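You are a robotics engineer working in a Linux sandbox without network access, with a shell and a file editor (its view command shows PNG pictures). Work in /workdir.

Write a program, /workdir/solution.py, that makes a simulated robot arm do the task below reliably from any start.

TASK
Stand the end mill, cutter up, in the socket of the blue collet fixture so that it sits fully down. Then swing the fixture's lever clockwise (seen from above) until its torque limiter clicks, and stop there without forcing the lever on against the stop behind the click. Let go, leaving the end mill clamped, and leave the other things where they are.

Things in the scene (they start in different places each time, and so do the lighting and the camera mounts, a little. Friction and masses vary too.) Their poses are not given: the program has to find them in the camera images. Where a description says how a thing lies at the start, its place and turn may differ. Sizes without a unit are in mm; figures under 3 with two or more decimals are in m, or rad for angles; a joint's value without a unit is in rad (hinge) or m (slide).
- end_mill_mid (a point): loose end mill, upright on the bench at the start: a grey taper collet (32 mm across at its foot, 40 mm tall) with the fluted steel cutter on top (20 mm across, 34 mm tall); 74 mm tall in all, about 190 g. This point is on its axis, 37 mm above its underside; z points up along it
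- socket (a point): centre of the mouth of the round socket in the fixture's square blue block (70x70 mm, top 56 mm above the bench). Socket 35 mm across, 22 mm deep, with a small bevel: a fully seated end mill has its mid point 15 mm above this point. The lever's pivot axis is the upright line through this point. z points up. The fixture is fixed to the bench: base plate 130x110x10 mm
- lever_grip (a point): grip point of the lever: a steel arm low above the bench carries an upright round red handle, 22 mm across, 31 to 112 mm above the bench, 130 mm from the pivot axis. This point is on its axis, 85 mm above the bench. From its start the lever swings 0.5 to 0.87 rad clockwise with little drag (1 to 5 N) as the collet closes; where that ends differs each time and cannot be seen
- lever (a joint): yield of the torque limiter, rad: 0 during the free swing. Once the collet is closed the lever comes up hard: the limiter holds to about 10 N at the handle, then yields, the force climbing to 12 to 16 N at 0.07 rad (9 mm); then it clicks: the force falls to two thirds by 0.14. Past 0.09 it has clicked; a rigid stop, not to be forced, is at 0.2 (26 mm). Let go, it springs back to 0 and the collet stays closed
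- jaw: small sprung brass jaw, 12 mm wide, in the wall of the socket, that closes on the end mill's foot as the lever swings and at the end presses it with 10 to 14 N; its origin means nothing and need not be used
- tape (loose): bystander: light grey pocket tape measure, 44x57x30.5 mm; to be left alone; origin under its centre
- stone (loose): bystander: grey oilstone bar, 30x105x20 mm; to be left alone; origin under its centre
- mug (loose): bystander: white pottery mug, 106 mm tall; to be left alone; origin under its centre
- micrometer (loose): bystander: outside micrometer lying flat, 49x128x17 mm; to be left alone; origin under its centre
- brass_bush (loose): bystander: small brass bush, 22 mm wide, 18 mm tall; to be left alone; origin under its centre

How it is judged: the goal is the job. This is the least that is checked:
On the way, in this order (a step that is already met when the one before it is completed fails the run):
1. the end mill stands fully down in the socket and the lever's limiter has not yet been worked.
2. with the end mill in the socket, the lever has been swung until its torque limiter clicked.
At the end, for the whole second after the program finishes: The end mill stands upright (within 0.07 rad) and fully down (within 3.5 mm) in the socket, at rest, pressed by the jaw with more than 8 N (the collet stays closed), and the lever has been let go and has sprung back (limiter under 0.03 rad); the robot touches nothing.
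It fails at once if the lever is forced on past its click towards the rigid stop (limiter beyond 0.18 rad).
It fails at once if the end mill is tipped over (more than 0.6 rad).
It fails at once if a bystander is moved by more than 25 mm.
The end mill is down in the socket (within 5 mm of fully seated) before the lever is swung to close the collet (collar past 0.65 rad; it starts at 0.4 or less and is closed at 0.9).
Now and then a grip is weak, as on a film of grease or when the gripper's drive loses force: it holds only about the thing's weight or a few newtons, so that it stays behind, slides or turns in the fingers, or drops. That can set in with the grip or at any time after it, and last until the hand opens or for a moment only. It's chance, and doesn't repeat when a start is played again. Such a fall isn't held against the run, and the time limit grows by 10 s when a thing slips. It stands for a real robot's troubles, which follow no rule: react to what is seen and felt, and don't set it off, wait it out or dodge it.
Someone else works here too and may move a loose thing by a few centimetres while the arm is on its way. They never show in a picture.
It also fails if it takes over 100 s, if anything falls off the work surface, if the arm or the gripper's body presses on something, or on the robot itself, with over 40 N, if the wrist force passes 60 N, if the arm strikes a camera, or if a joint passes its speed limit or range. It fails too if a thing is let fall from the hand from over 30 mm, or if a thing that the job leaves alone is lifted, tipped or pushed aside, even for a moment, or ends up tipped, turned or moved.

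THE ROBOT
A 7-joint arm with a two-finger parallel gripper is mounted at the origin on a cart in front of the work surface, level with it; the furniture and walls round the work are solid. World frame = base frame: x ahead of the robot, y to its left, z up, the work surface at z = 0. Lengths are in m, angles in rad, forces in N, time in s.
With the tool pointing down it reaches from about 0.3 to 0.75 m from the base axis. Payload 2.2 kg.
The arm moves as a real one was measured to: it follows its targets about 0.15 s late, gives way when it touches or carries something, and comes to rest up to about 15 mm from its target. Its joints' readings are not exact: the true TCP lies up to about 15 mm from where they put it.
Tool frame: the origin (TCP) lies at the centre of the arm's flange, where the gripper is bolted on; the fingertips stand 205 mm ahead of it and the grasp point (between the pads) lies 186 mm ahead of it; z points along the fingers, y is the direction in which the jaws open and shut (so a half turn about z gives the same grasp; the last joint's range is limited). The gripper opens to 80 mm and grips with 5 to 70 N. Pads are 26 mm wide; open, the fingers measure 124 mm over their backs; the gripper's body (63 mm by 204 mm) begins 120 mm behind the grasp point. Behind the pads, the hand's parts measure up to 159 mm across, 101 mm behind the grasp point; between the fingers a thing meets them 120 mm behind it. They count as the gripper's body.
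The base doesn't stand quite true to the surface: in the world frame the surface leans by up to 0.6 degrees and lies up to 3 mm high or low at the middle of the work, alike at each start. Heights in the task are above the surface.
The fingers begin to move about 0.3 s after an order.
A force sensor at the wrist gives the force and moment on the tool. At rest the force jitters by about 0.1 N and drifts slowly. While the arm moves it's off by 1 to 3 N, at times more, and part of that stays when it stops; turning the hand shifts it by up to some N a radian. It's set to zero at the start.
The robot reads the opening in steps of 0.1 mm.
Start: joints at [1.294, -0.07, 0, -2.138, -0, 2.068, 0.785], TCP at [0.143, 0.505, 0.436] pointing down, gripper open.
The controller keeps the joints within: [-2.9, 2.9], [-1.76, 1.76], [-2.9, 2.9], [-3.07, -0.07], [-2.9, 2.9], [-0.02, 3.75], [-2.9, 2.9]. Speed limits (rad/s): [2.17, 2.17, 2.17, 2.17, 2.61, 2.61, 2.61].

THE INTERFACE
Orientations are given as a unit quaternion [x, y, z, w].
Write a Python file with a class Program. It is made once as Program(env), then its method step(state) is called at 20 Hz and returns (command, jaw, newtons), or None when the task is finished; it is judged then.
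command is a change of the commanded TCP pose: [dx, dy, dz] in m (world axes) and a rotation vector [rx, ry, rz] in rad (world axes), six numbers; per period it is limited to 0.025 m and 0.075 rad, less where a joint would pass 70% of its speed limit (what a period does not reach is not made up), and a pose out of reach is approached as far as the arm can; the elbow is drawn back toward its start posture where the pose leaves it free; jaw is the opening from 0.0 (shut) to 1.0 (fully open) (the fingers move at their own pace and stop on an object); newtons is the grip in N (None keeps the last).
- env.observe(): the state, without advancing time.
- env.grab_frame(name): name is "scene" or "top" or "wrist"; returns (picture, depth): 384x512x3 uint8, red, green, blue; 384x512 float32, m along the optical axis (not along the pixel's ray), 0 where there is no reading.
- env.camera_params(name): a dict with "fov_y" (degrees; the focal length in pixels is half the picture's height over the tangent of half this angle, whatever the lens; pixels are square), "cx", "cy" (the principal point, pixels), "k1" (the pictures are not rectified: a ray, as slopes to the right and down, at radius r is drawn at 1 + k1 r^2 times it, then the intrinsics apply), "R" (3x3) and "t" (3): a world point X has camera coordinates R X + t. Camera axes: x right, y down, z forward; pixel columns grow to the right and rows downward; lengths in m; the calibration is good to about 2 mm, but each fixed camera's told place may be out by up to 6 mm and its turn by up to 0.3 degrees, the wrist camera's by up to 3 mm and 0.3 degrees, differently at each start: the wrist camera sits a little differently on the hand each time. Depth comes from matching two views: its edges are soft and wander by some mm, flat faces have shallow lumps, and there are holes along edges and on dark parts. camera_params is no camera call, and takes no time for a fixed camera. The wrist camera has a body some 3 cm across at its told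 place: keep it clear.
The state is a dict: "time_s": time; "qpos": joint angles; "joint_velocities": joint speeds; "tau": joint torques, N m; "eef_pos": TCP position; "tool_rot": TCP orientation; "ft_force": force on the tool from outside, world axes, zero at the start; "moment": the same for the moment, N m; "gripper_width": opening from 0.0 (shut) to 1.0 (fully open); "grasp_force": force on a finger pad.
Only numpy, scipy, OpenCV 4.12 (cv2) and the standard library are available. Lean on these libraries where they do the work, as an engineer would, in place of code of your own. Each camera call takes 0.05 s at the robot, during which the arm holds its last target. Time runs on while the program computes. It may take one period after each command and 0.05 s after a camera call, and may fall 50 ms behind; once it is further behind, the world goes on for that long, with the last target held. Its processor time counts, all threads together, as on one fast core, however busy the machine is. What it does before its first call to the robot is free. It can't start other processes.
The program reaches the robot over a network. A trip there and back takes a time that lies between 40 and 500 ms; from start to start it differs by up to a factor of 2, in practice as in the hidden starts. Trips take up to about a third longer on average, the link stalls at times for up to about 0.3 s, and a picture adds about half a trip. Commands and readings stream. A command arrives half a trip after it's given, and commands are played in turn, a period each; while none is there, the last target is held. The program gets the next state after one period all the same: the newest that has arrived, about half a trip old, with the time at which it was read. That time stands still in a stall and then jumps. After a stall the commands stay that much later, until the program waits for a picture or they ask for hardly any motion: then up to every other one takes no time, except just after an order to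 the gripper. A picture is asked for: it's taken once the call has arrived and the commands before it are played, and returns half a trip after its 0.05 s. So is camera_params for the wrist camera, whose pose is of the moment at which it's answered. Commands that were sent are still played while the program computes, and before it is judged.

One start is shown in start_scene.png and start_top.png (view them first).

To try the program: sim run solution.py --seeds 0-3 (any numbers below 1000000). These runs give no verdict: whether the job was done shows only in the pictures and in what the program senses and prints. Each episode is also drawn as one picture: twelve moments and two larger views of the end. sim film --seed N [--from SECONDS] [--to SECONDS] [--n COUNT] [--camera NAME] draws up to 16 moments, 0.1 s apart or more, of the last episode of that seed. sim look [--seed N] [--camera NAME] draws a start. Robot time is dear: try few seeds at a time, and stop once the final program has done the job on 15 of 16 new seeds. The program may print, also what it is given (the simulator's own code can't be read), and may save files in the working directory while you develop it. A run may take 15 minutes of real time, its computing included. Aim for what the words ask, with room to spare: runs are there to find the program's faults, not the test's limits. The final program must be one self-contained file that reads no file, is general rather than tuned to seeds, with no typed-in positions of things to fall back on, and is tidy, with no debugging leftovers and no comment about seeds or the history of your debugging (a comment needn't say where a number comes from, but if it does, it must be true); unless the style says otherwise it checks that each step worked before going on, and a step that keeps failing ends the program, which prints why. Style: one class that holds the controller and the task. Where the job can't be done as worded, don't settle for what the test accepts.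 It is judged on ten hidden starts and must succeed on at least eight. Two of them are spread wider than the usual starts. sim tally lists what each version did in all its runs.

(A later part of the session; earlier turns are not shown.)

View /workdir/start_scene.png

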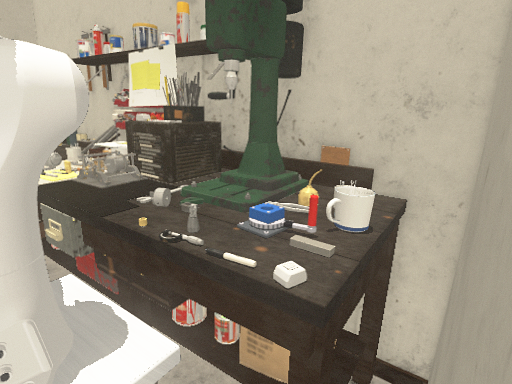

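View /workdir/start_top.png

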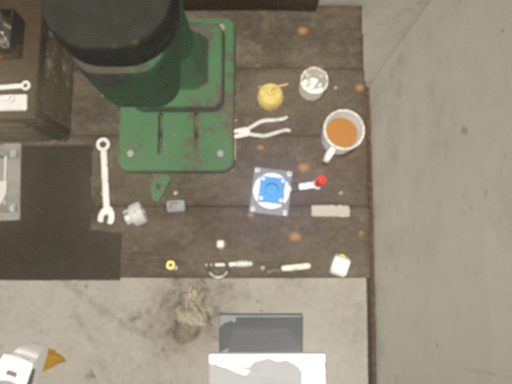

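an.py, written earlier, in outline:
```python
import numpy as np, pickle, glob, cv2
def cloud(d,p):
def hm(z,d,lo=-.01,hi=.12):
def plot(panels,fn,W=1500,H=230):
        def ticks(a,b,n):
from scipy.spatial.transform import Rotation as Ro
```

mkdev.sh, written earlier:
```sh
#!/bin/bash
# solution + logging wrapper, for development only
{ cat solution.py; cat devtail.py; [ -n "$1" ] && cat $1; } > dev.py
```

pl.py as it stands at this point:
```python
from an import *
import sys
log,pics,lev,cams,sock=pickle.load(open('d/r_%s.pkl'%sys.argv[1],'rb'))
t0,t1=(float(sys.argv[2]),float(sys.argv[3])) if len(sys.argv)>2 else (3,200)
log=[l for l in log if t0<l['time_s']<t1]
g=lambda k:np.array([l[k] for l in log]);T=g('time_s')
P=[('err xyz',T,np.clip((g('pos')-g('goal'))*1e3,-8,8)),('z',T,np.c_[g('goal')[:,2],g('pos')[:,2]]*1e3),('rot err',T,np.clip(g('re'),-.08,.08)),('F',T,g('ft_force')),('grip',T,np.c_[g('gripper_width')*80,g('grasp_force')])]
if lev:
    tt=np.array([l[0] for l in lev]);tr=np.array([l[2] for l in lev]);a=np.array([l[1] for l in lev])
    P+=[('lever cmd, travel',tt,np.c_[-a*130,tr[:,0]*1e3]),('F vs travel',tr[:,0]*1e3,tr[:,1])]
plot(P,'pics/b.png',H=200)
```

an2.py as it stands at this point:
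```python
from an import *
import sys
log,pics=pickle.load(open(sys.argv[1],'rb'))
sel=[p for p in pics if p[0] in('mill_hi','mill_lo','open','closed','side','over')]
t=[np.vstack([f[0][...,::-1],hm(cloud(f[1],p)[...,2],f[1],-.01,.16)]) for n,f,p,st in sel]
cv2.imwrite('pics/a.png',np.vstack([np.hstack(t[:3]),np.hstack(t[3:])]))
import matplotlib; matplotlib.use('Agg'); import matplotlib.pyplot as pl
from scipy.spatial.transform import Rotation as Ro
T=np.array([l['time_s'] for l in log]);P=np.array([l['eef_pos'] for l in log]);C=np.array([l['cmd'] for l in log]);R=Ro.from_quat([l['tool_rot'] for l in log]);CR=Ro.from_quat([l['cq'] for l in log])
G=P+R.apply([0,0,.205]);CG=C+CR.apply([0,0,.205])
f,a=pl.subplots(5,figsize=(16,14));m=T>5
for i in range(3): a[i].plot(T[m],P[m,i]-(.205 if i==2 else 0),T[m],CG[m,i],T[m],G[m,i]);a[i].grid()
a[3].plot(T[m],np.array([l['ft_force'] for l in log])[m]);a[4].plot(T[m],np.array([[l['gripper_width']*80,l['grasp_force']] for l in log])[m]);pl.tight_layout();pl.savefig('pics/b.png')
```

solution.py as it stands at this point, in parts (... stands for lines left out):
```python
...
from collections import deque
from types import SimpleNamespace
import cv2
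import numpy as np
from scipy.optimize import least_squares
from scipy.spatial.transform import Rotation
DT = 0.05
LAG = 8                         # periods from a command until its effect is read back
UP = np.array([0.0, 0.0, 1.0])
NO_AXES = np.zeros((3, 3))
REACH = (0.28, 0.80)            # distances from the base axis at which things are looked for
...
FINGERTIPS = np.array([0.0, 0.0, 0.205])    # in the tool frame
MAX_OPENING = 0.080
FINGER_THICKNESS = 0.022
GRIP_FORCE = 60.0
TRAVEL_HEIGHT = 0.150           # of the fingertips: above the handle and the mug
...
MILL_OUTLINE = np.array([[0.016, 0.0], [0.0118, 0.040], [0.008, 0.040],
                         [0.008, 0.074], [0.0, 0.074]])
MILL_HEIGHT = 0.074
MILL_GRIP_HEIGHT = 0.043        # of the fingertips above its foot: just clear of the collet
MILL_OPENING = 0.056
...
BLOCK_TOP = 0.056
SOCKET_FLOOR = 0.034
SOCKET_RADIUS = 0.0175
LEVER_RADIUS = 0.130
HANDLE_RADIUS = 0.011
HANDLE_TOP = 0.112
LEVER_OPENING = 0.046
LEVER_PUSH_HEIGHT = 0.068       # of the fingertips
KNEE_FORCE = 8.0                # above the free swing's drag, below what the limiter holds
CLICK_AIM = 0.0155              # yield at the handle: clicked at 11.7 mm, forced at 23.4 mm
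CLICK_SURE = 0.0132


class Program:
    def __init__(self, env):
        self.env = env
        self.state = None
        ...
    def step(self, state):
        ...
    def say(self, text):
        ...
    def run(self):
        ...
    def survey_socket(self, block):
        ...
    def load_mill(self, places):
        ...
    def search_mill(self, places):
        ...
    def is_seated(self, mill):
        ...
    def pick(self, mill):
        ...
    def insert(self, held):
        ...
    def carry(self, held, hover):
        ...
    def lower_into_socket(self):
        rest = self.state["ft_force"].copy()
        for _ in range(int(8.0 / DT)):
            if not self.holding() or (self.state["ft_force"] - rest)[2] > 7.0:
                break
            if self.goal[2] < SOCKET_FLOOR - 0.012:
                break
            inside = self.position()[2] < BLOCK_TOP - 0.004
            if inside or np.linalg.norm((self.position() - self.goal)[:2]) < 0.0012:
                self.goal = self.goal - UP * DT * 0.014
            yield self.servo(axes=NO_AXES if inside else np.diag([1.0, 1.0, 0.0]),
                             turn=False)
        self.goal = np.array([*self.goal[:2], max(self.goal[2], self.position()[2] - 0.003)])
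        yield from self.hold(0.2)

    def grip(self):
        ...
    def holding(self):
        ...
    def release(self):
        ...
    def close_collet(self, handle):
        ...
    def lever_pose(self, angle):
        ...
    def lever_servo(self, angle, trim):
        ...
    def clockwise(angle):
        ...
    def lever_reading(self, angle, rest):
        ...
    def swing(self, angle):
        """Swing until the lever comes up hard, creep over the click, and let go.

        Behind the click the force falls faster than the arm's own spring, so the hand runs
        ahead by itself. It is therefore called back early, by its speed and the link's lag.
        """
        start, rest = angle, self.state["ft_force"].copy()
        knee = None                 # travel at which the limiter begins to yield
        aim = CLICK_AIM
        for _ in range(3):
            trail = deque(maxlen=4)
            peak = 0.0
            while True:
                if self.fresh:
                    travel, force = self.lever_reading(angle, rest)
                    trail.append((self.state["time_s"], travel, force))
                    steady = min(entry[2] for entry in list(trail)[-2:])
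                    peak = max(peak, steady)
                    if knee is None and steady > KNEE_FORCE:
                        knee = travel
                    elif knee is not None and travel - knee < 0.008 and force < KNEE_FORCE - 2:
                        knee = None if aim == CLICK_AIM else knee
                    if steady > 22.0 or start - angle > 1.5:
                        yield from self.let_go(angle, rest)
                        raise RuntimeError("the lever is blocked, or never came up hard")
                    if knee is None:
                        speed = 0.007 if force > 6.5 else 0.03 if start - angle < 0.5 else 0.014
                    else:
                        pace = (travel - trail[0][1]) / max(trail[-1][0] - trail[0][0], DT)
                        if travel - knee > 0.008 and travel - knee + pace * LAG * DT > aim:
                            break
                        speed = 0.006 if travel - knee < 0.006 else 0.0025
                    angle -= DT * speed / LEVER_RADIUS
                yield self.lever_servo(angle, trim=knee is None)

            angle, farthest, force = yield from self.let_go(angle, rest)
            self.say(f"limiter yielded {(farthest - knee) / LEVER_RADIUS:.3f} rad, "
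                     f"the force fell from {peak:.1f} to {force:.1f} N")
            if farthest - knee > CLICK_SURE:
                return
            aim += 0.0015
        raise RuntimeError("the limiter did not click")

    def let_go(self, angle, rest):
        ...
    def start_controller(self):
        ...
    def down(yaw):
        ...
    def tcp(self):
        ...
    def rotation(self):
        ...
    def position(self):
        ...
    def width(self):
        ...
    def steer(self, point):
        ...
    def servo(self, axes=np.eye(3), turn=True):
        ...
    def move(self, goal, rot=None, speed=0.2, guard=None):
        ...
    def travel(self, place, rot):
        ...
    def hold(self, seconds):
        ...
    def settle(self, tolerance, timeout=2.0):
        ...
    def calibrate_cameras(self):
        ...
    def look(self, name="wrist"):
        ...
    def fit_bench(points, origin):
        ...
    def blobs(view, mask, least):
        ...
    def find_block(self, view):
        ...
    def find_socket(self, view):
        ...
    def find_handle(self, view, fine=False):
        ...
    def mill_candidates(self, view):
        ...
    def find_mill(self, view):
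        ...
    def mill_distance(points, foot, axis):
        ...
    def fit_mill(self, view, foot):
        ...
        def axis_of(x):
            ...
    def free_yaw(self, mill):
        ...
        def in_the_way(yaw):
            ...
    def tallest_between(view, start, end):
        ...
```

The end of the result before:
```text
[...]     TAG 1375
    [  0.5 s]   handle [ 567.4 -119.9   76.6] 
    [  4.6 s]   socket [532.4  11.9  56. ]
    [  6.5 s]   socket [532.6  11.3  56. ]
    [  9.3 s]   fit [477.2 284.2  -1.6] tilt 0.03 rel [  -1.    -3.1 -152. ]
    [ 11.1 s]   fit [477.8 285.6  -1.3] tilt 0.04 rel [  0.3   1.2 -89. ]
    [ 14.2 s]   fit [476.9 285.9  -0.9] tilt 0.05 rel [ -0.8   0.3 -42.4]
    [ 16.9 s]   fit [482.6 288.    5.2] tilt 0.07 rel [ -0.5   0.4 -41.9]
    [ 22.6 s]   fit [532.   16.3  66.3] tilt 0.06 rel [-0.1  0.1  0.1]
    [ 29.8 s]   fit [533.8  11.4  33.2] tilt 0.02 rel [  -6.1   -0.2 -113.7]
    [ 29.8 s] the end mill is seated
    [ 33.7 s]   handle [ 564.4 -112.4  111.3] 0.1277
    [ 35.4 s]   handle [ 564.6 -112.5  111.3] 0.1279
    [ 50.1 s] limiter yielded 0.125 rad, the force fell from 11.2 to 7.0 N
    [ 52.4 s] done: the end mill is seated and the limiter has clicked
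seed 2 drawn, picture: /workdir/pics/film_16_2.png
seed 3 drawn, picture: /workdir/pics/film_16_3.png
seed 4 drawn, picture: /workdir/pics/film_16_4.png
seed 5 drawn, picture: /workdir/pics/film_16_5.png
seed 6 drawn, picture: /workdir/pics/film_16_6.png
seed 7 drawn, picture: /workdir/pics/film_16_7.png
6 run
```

```bash
cd /workdir; python3 pl.py 1375 35 70;  cp pics/b.png pics/c.png; python3 pl.py 1372 12 33
```

View /workdir/pics/c.png

View /workdir/pics/b.png

View /workdir/pics/film_16_6.png

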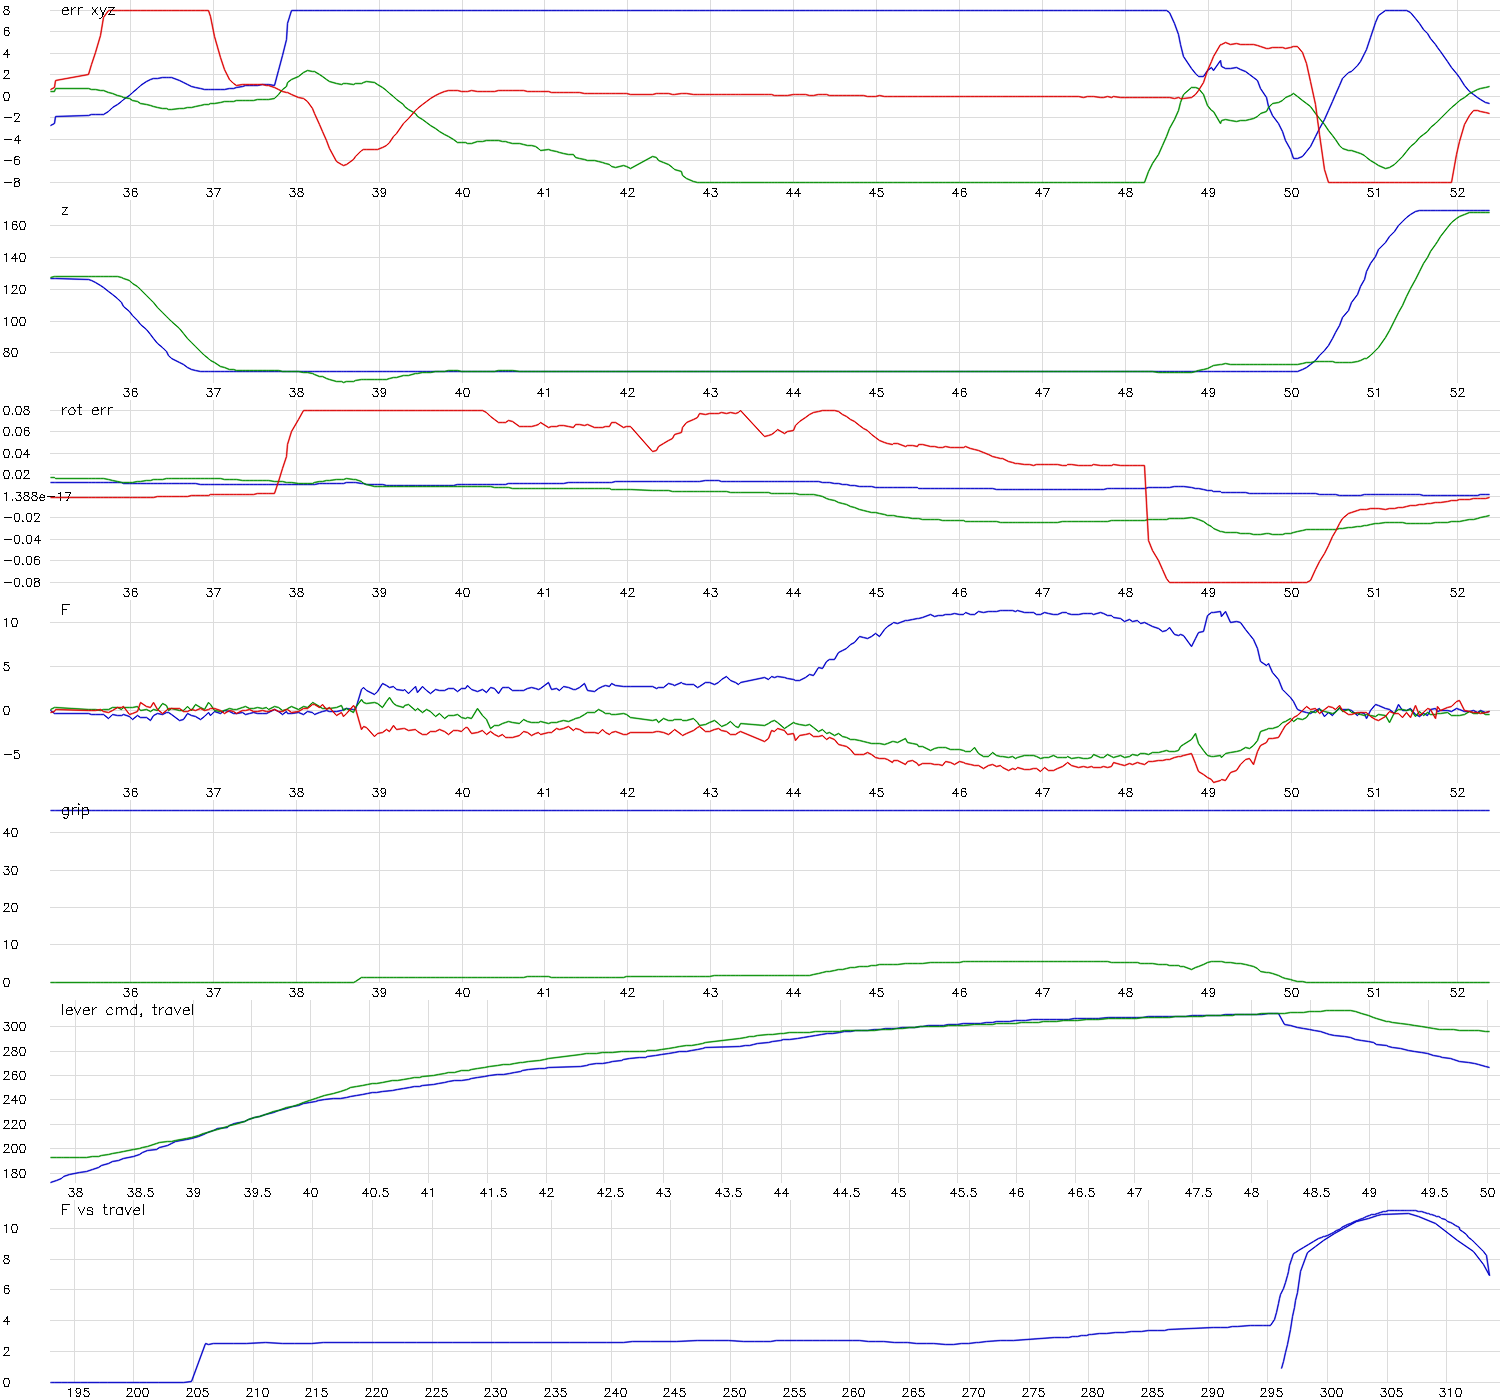

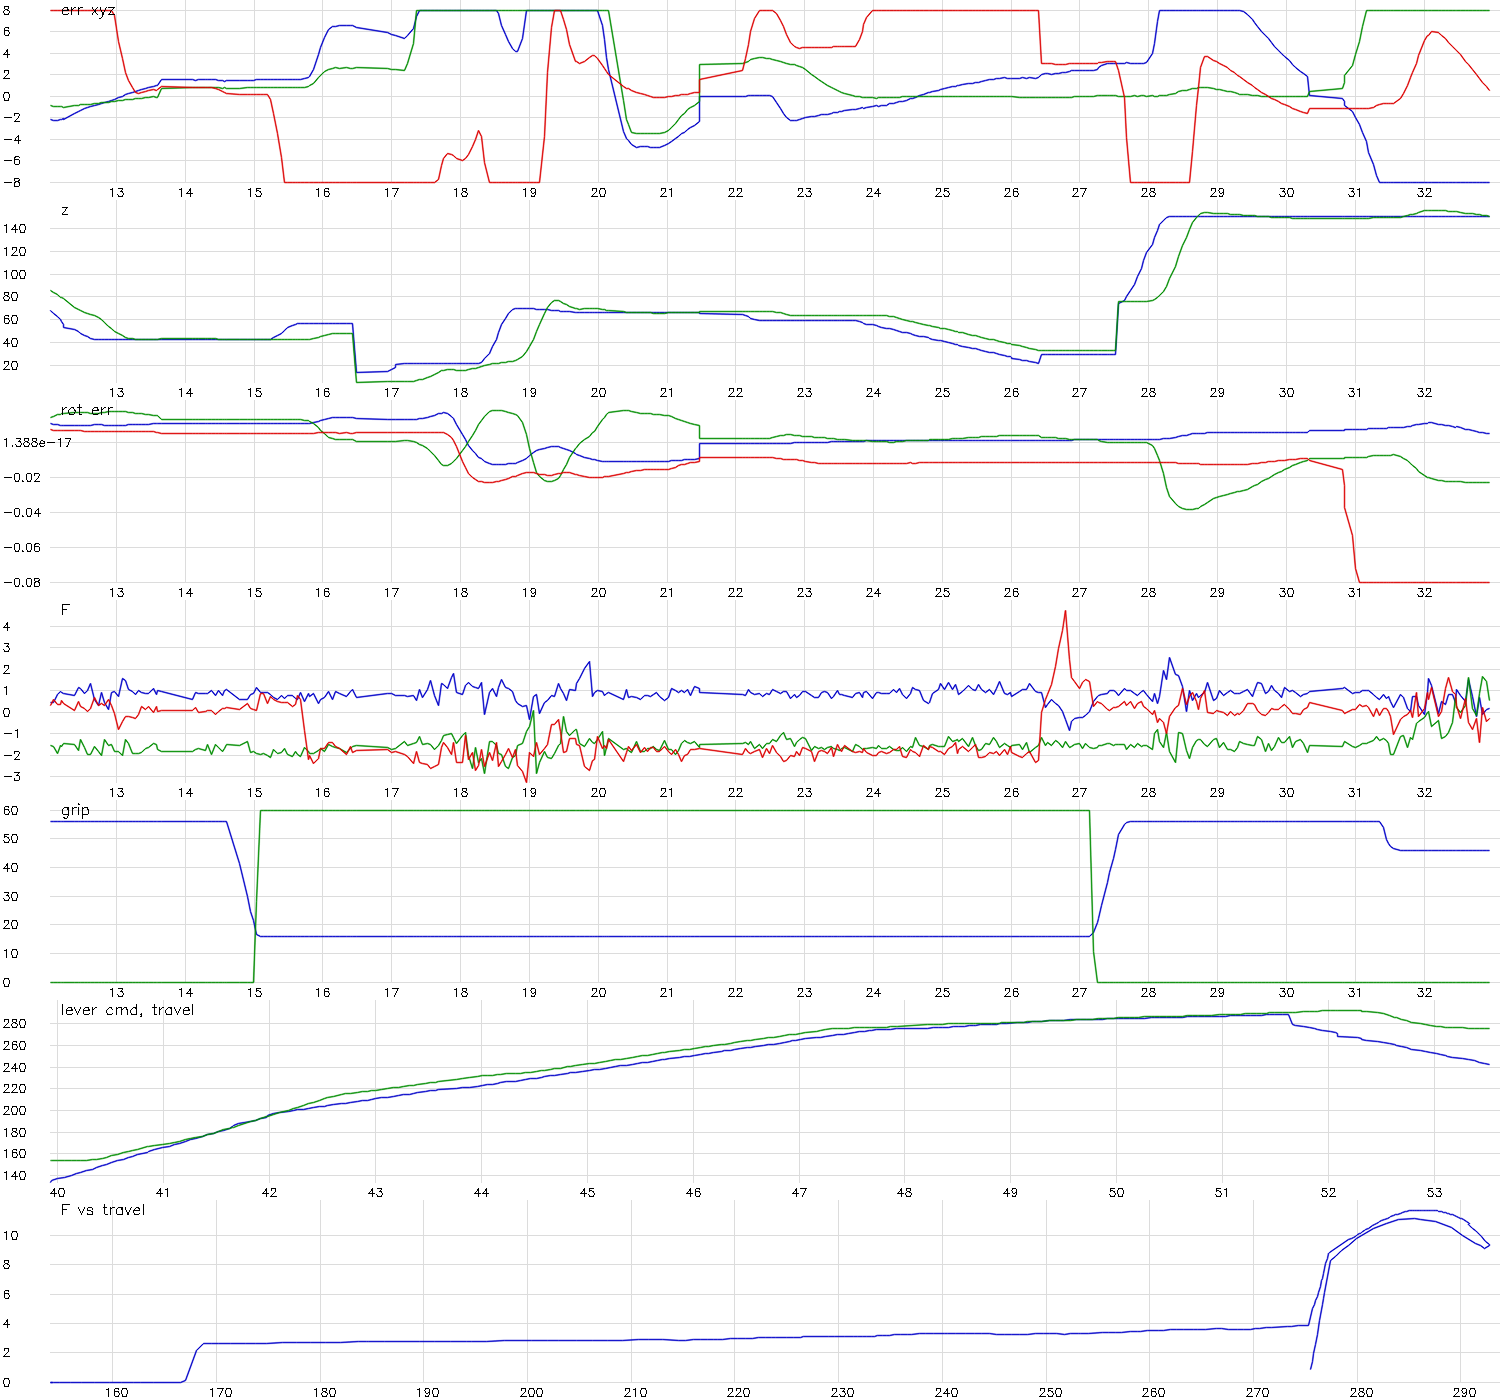

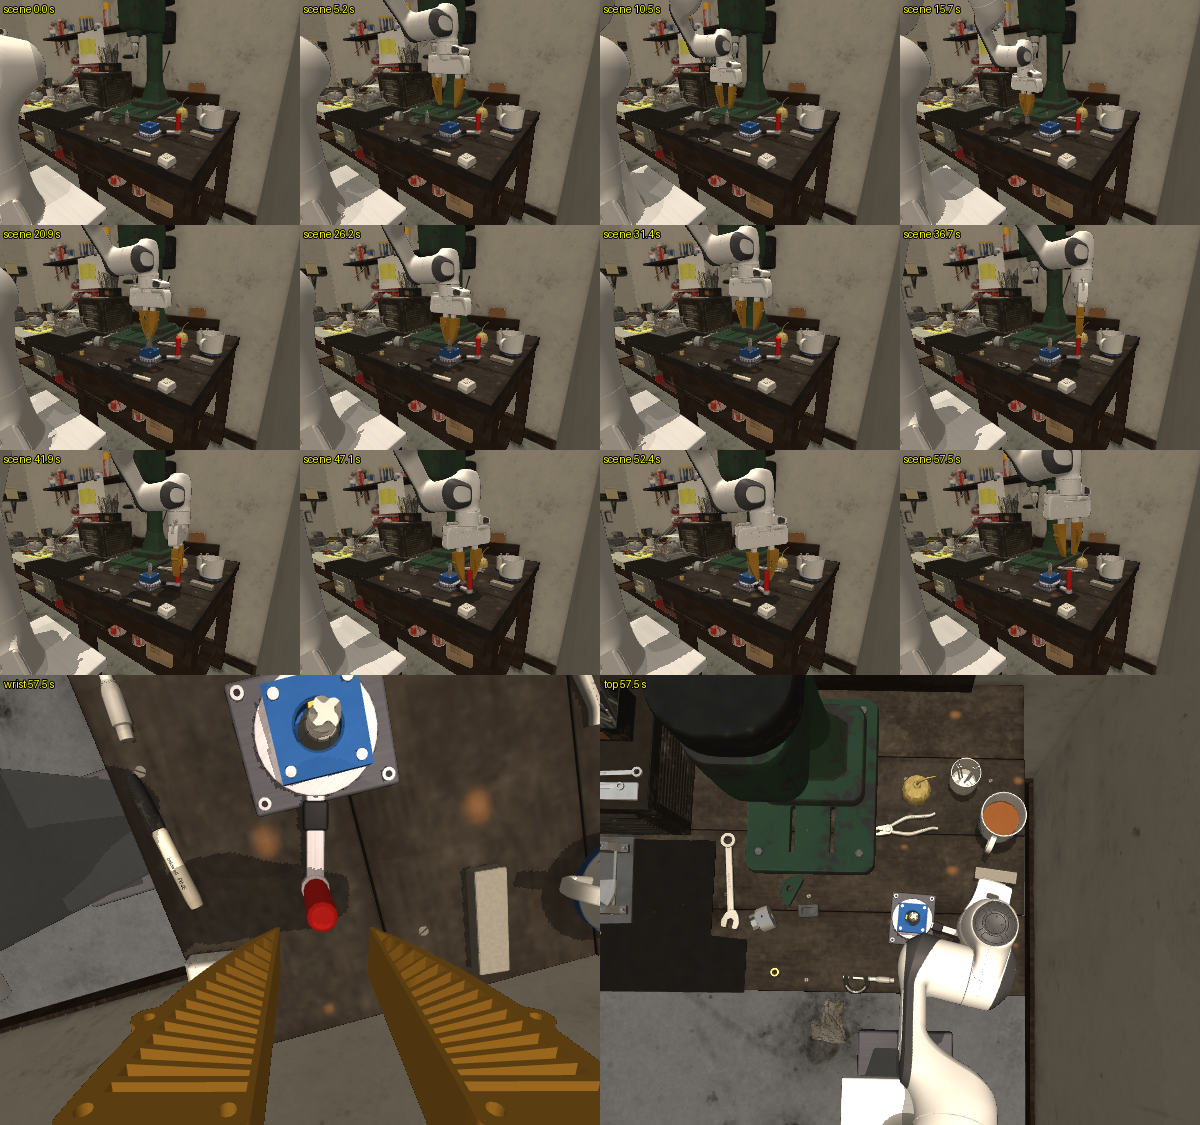

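```bash
cd /workdir; python3 - <<'E'
s=open('solution.py').read()
s=s.replace("KNEE_FORCE = 8.0 ","KNEE_FORCE = 7.0 ").replace("CLICK_AIM = 0.0155 ","CLICK_AIM = 0.0160 ").replace("CLICK_SURE = 0.0132","CLICK_SURE = 0.0135").replace("force > 6.5 else","force > 5.5 else")
s=s.replace("self.goal[2] < SOCKET_FLOOR - 0.012","self.goal[2] < SOCKET_FLOOR - 0.022")
open('solution.py','w').write(s)
E
cat > inj.py <<'E'
Base2=Program
class Program(Base2):
    t_inj=None
    def step(s,st):
        r=super().step(st)
        if r is None: return r
        if s.t_inj is None and s.point is not FINGERTIPS and s.goal[2]>0.06 and np.linalg.norm((s.goal-s.socket)[:2])<0.085:
            s.t_inj=st['time_s']; s.say('INJECT')
        if s.t_inj is not None and st['time_s']<s.t_inj+.3: return r[0],.3,r[2]
        return r
E
./mkdev.sh inj.py; sim run dev.py --seeds 8-9
```

```text
seed 8: ran (52.45 s, 0.11 s of it while the program computed)
  peaks (forces smoothed over 0.04 s; joint_speed as a share of its limit): {'wrist_N': 3.5, 'joint_speed': 0.35}; upsets: ['end_mill was moved 16 mm at 8.6 s']
  printed:
    TAG 1495
    [  0.7 s]   handle [629.8 -48.8  85.7] 
    [  5.3 s]   socket [531.5  26.4  56. ]
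    [  7.2 s]   socket [530.3  26.8  56. ]
    [ 10.0 s]   fit [505.  278.4  -1.1] tilt 0.00 rel [  17.2   16.5 -152.3]
    [ 12.8 s]   fit [503.  279.9  -0.6] tilt 0.02 rel [ -1.6   2.3 -90. ]
    [ 17.6 s]   fit [502.2 280.5  -0.4] tilt 0.02 rel [ -2.2   0.  -41.3]
    [ 20.5 s]   fit [500.7 279.9  -0.3] tilt 0.04 rel [ -2.7   0.  -55.9]
    [ 20.5 s] the end mill slipped as it was lifted
    [ 23.6 s]   fit [501.6 276.9  -1.2] tilt 0.03 rel [   0.7    0.4 -152.5]
    [ 25.0 s]   fit [502.8 277.8  -1.4] tilt 0.03 rel [   1.     1.5 -152.5]
    [ 28.2 s]   fit [501.8 278.9  -0.6] tilt 0.02 rel [ -1.    0.9 -88.4]
    [ 32.9 s]   fit [501.4 279.5  -0.6] tilt 0.02 rel [ -1.3   0.4 -41.6]
    [ 35.8 s]   fit [501.5 279.7  11.6] tilt 0.04 rel [ -1.2   0.6 -41.5]
    [ 38.3 s] INJECT
    [ 41.3 s]   fit None
    [ 41.8 s] the end mill caught on the rim
    [ 42.2 s] the end mill dropped out of the fingers
    [ 51.0 s] giving up: no upright end mill was found
seed 9: ran (33.53 s, 0.22 s of it while the program computed)
  peaks (forces smoothed over 0.04 s; joint_speed as a share of its limit): {'wrist_N': 2.71, 'joint_speed': 0.55}; upsets: ['end_mill was moved 22 mm at 10.8 s']
  printed:
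    TAG 1496
    [  0.4 s]   handle [ 674.  -141.6   82.8] 
    [  4.8 s]   socket [563.1 -73.8  56. ]
    [  6.5 s]   socket [563.1 -73.9  56. ]
    [  8.9 s]   fit None
    [ 11.9 s]   fit [469.  193.9  -1. ] tilt 0.02 rel [ -21.3  -10.6 -154.7]
    [ 13.8 s]   fit [469.  194.   -0.8] tilt 0.04 rel [  1.8   0.6 -90.6]
    [ 16.6 s]   fit [468.8 194.3  -0.7] tilt 0.03 rel [ -0.7   0.5 -43.6]
    [ 19.1 s]   fit [473.6 194.8   5.6] tilt 0.04 rel [ -0.1  -1.1 -42.9]
    [ 21.9 s] INJECT
    [ 24.8 s]   fit None
    [ 25.3 s] the end mill caught on the rim
    [ 25.7 s] the end mill dropped out of the fingers
    [ 28.8 s]   fit None
    [ 29.8 s]   fit None
    [ 29.8 s]   fit None
    [ 32.1 s] giving up: no upright end mill was found
seed 8 drawn, picture: /workdir/pics/film_18_8.png
seed 9 drawn, picture: /workdir/pics/film_18_9.png
2 run
```

View /workdir/pics/film_18_8.png

View /workdir/pics/film_18_9.png

```bash
cd /workdir; python3 pl.py 1495 10 43; cat > vp.py <<'E'
from an import *
import sys
T=[]
for tag in sys.argv[1:]:
    tag,*idx=tag.split(':')
    log,pics,lev,cams,sock=pickle.load(open('d/r_%s.pkl'%tag,'rb'))
    for i in (map(int,idx) if idx else range(2,len(pics))):
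        im=pics[i][1][0][...,::-1].copy();cv2.putText(im,'%s %d %.1f'%(tag,i,pics[i][2]['time_s']),(5,20),0,.6,(0,255,0));T.append(im)
while len(T)%3:T.append(T[0]*0)
cv2.imwrite('pics/a.png',np.vstack([np.hstack(T[i:i+3]) for i in range(0,len(T),3)]))
E
python3 vp.py 1495:6:7:-3:-2:-1 1496:4:-2:-1
```

View /workdir/pics/b.png

View /workdir/pics/a.png

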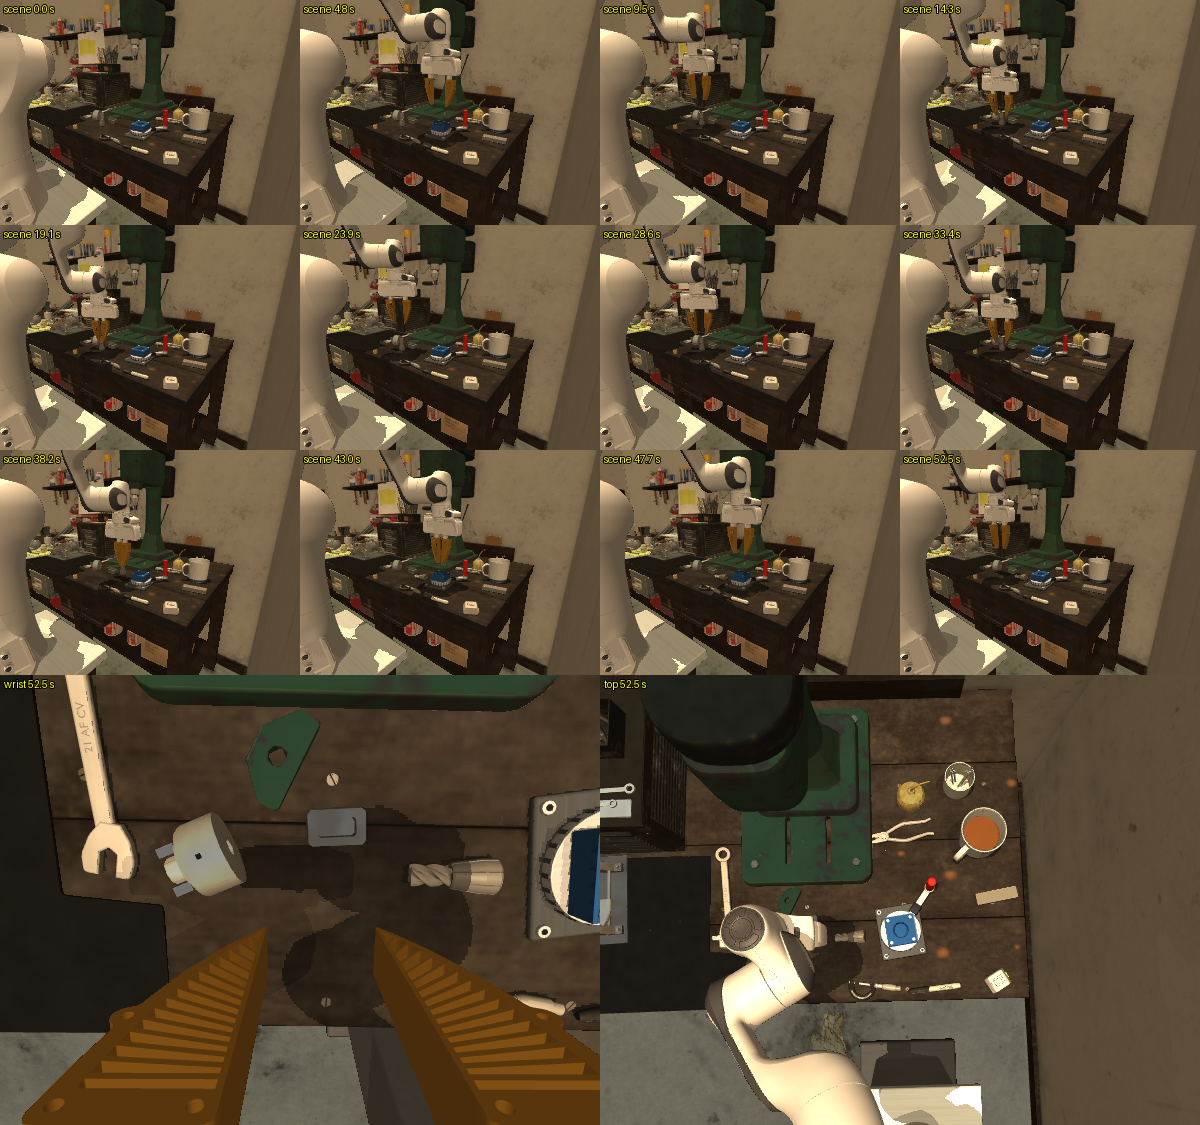

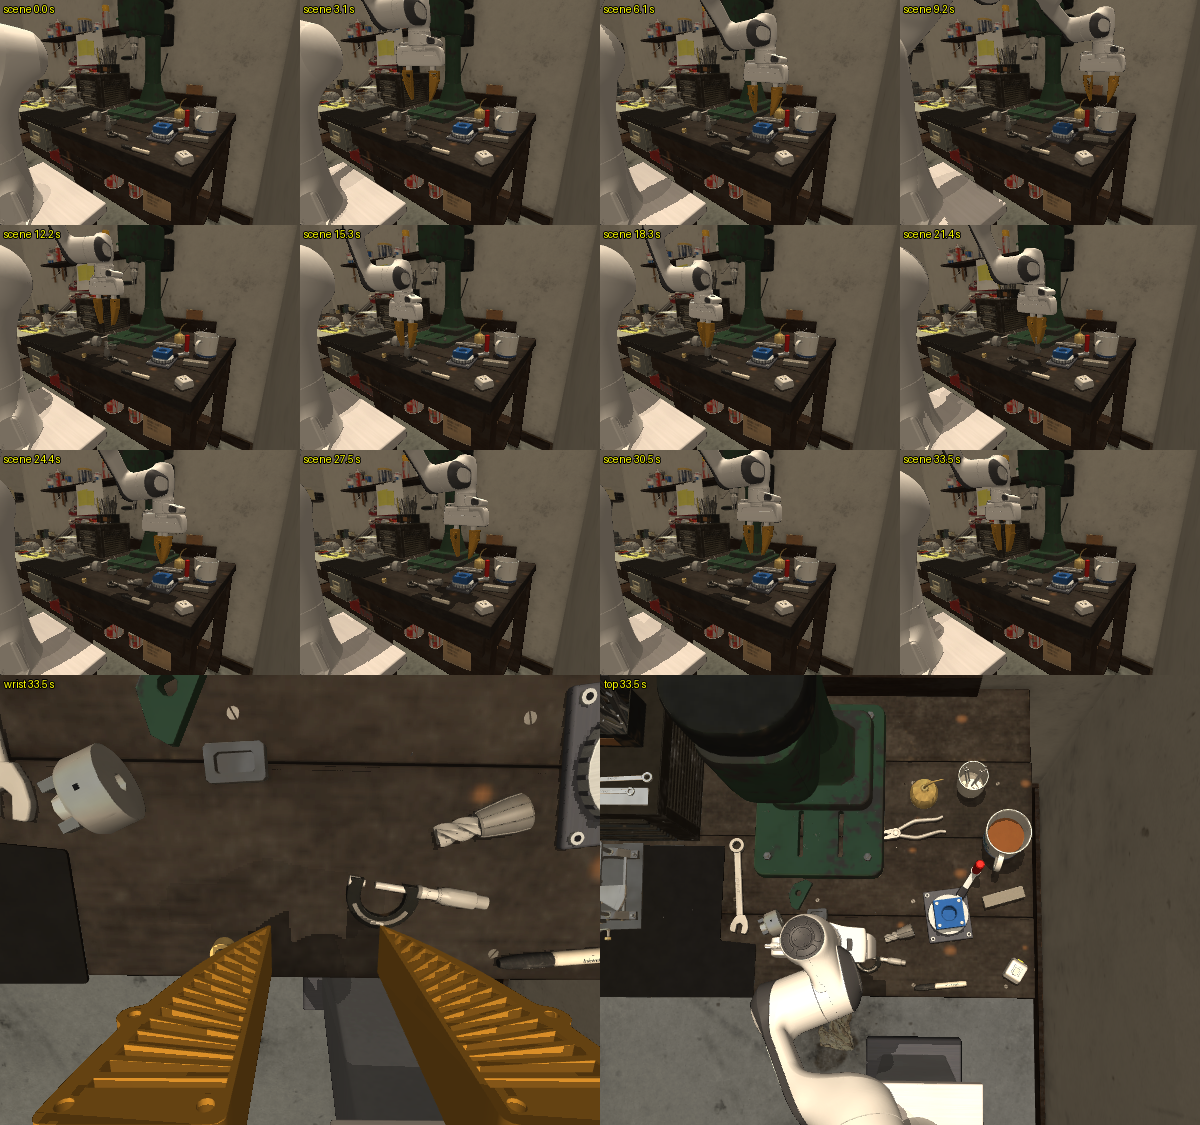

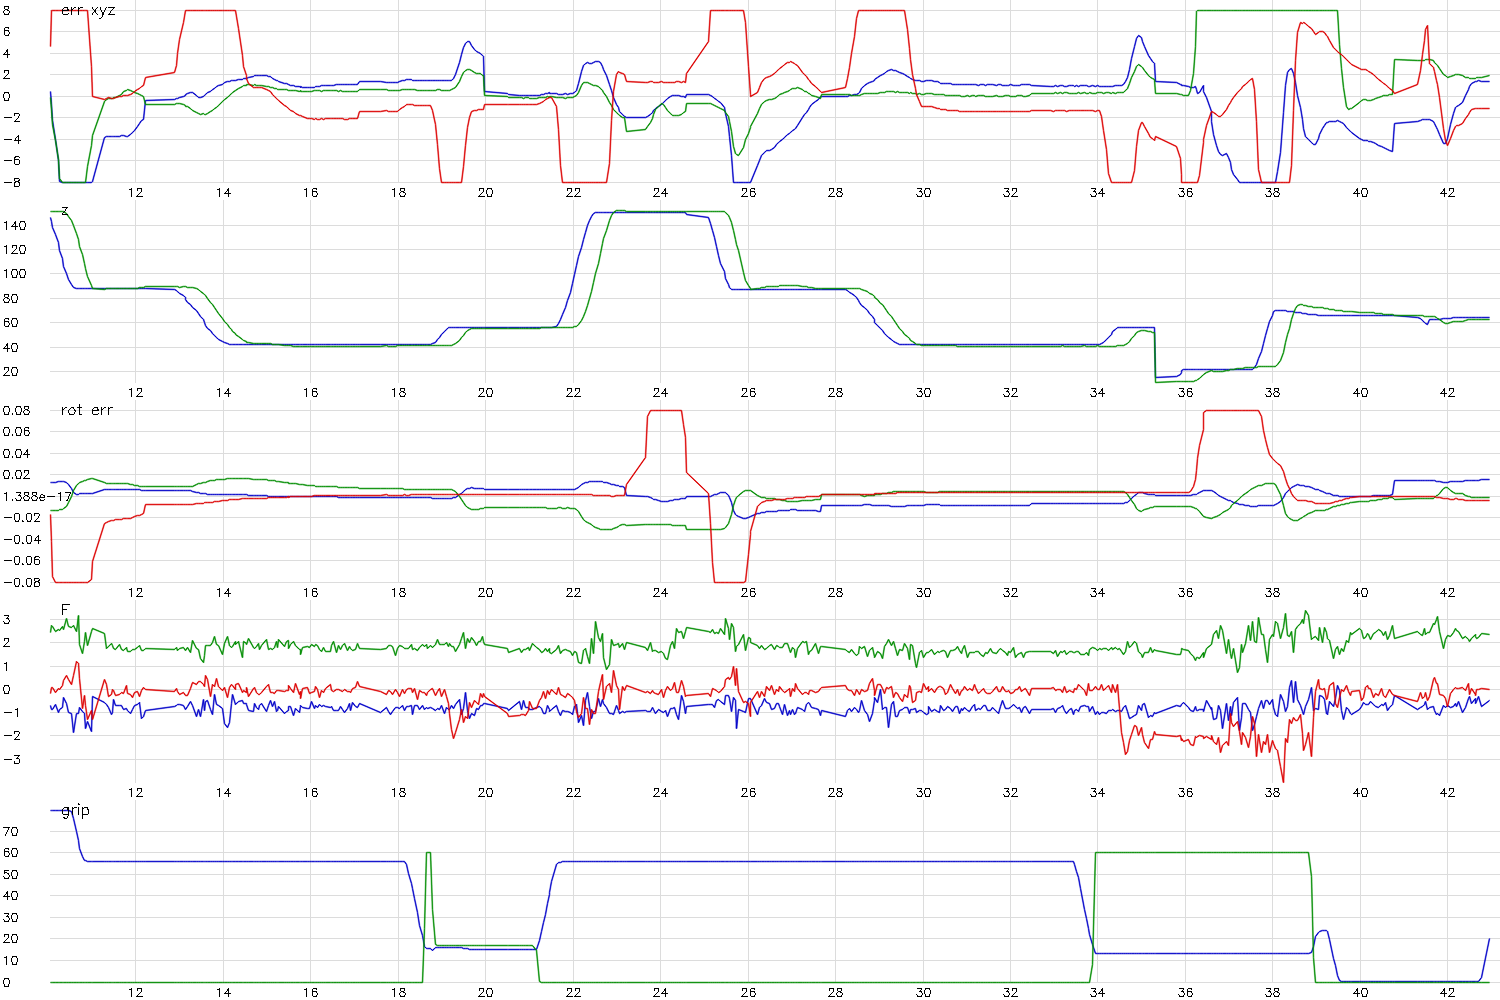

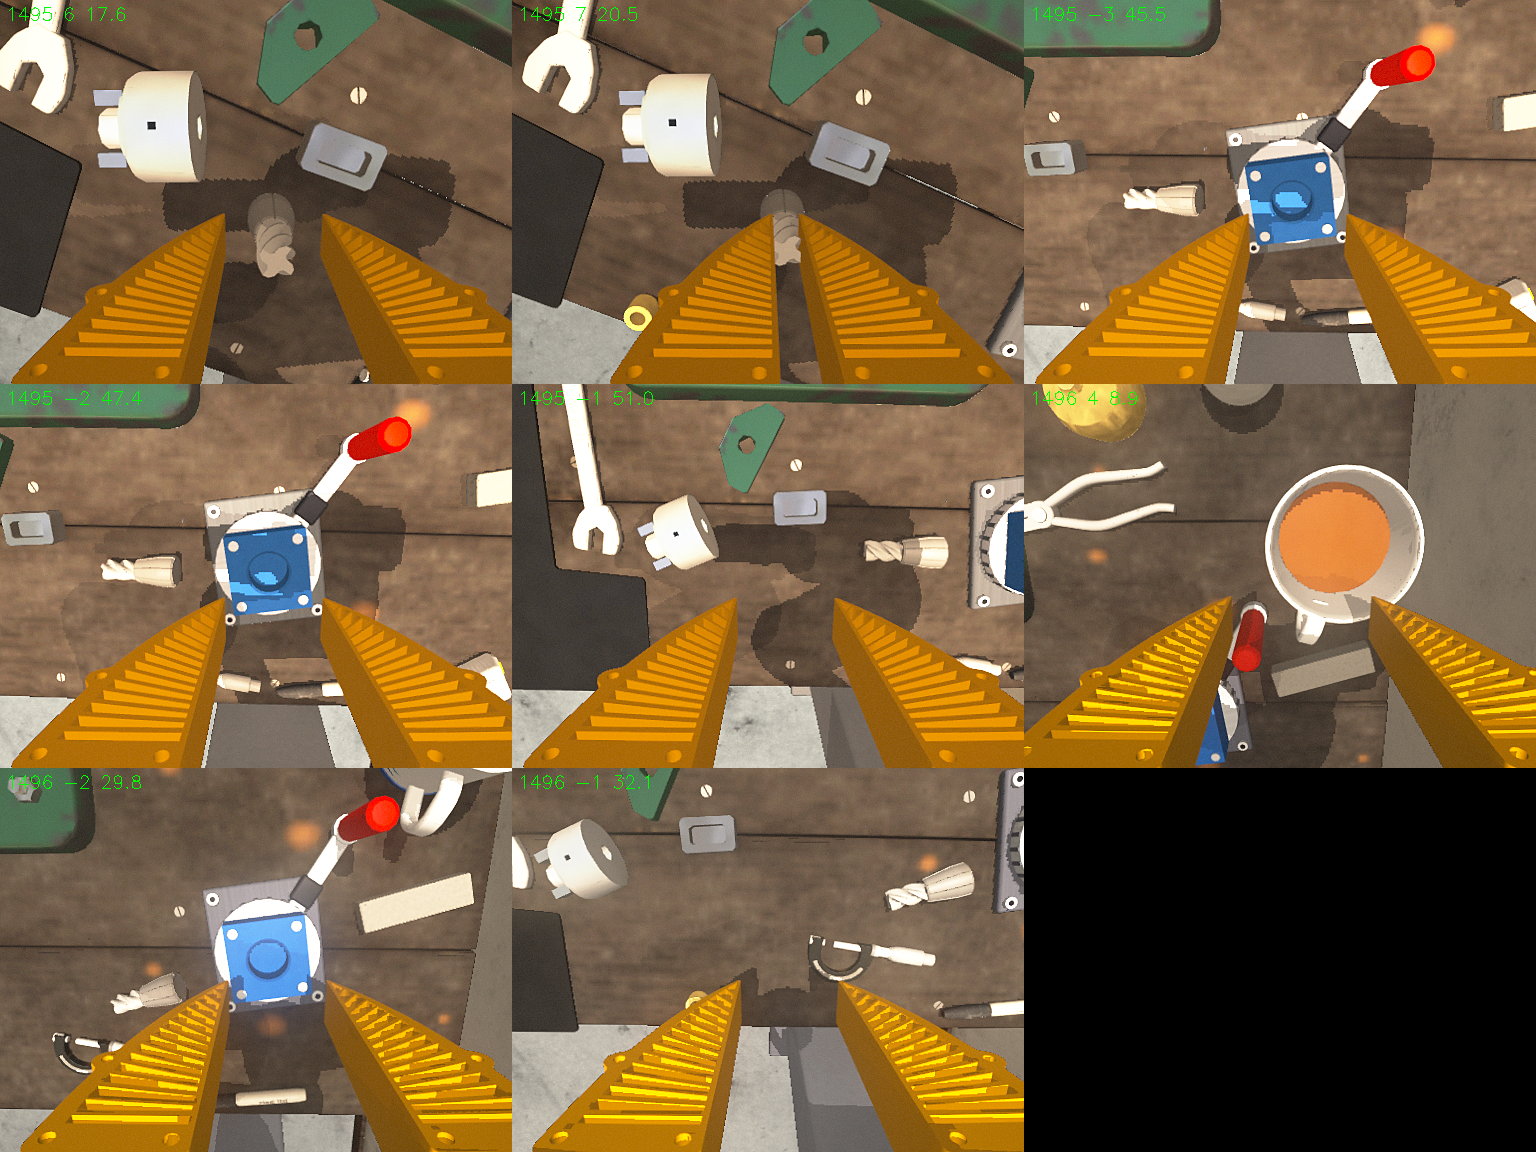

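```bash
cd /workdir; cat > off.py <<'E'
from an import *
import solution as S
np.set_printoptions(suppress=True,precision=3)
def load(tag):
    log,pics,lev,cams,sock=pickle.load(open('d/r_%s.pkl'%tag,'rb'))
    class E: pass
    p=S.Program(E());p.cameras=cams
    def view(i):
        n,f,st,level,bench,point=pics[i];p.env.grab_frame=lambda n:f;p.env.observe=lambda:st;p.level=level;p.bench=bench;p.point=point;p.state=st
        return p.look(n)
    return p,view,log,pics,sock
tags=[f[4:-4] for f in sorted(glob.glob('d/r_*.pkl'))]
E
cat > o1.py <<'E'
from off import *
A=[]
for t in tags:
    p,view,log,pics,sock=load(t);v=view(0);b=p.find_block(v);h=p.find_handle(v)
    P=v.points[v.valid&(v.height>.06)&~cv2.dilate(v.red.astype('u1'),np.ones((9,9))).astype(bool)];D=P[:,:2]-b[:2];r=np.hypot(*D.T);an=np.arctan2(D[:,1],D[:,0]);a0=np.arctan2(*(h-b)[1::-1])
    k=(r>.1)&(an<a0+.4)&(an>a0-1.4);i=np.argsort(r[k])[3]
    print(t,'a0 %.2f nearest r %.3f at %.2f'%(a0,r[k][i],an[k][i]-a0),[c.round(3).tolist() for c in p.mill_candidates(v)],'|',[c.round(3).tolist() for c in p.mill_candidates(view(1))])
    v=view(1);A.append(v.points[v.valid&(v.height>.13)&(v.points[...,0]>.55)])
A=np.vstack(A)
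for z in np.arange(.13,.62,.04):
    print(round(z,2),[(round(y,2),float(np.sort(a[:,0])[20].round(3))) for y in np.arange(-.3,.5,.05).tolist() if len(a:=A[(abs(A[:,2]-z)<.02)&(abs(A[:,1]-y)<.025)])>40])
E
python3 o1.py
```

```text
1244 a0 -1.41 nearest r 0.476 at -0.10 [[0.513, 0.157, 0.052]] | []
1245 a0 -0.65 nearest r 0.198 at -0.02 [[0.713, -0.133, 0.062], [0.481, 0.189, 0.05]] | []
1337 a0 -1.16 nearest r 0.205 at 0.19 [[0.466, 0.346, 0.053]] | []
1340 a0 -0.98 nearest r 0.235 at 0.26 [[0.439, 0.196, 0.052]] | [[0.434, 0.201, 0.054]]
1341 a0 -1.44 nearest r 0.176 at 0.30 [[0.467, 0.145, 0.054], [0.697, 0.134, 0.042]] | [[0.468, 0.142, 0.053]]
1348 a0 -1.03 nearest r 0.199 at 0.24 [[0.507, 0.158, 0.056], [0.7, 0.381, 0.041]] | [[0.508, 0.168, 0.052]]
1372 a0 -1.04 nearest r 0.250 at 0.25 [[0.601, 0.19, 0.052]] | [[0.606, 0.203, 0.049]]
1375 a0 -1.29 nearest r 0.494 at -0.20 [[0.477, 0.287, 0.054]] | []
1495 a0 -0.61 nearest r 0.223 at -0.07 [[0.486, 0.261, 0.052]] | []
1496 a0 -0.60 nearest r 0.155 at -0.17 [[0.715, -0.176, 0.051], [0.493, 0.206, 0.052], [0.69, -0.188, 0.065]] | []
0.13 []
0.17 []
0.21 []
0.25 []
0.29 []
0.33 []
0.37 [(0.25, 0.747)]
0.41 [(0.25, 0.737)]
0.45 [(0.2, 0.735), (0.25, 0.721), (0.3, 0.771)]
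0.49 [(0.2, 0.691), (0.25, 0.689), (0.3, 0.691)]
0.53 [(0.15, 0.722), (0.2, 0.684), (0.25, 0.682), (0.3, 0.683)]
0.57 [(0.15, 0.72), (0.2, 0.683), (0.25, 0.68), (0.3, 0.683)]
0.61 [(0.15, 0.735), (0.2, 0.684), (0.25, 0.682), (0.3, 0.683)]
```

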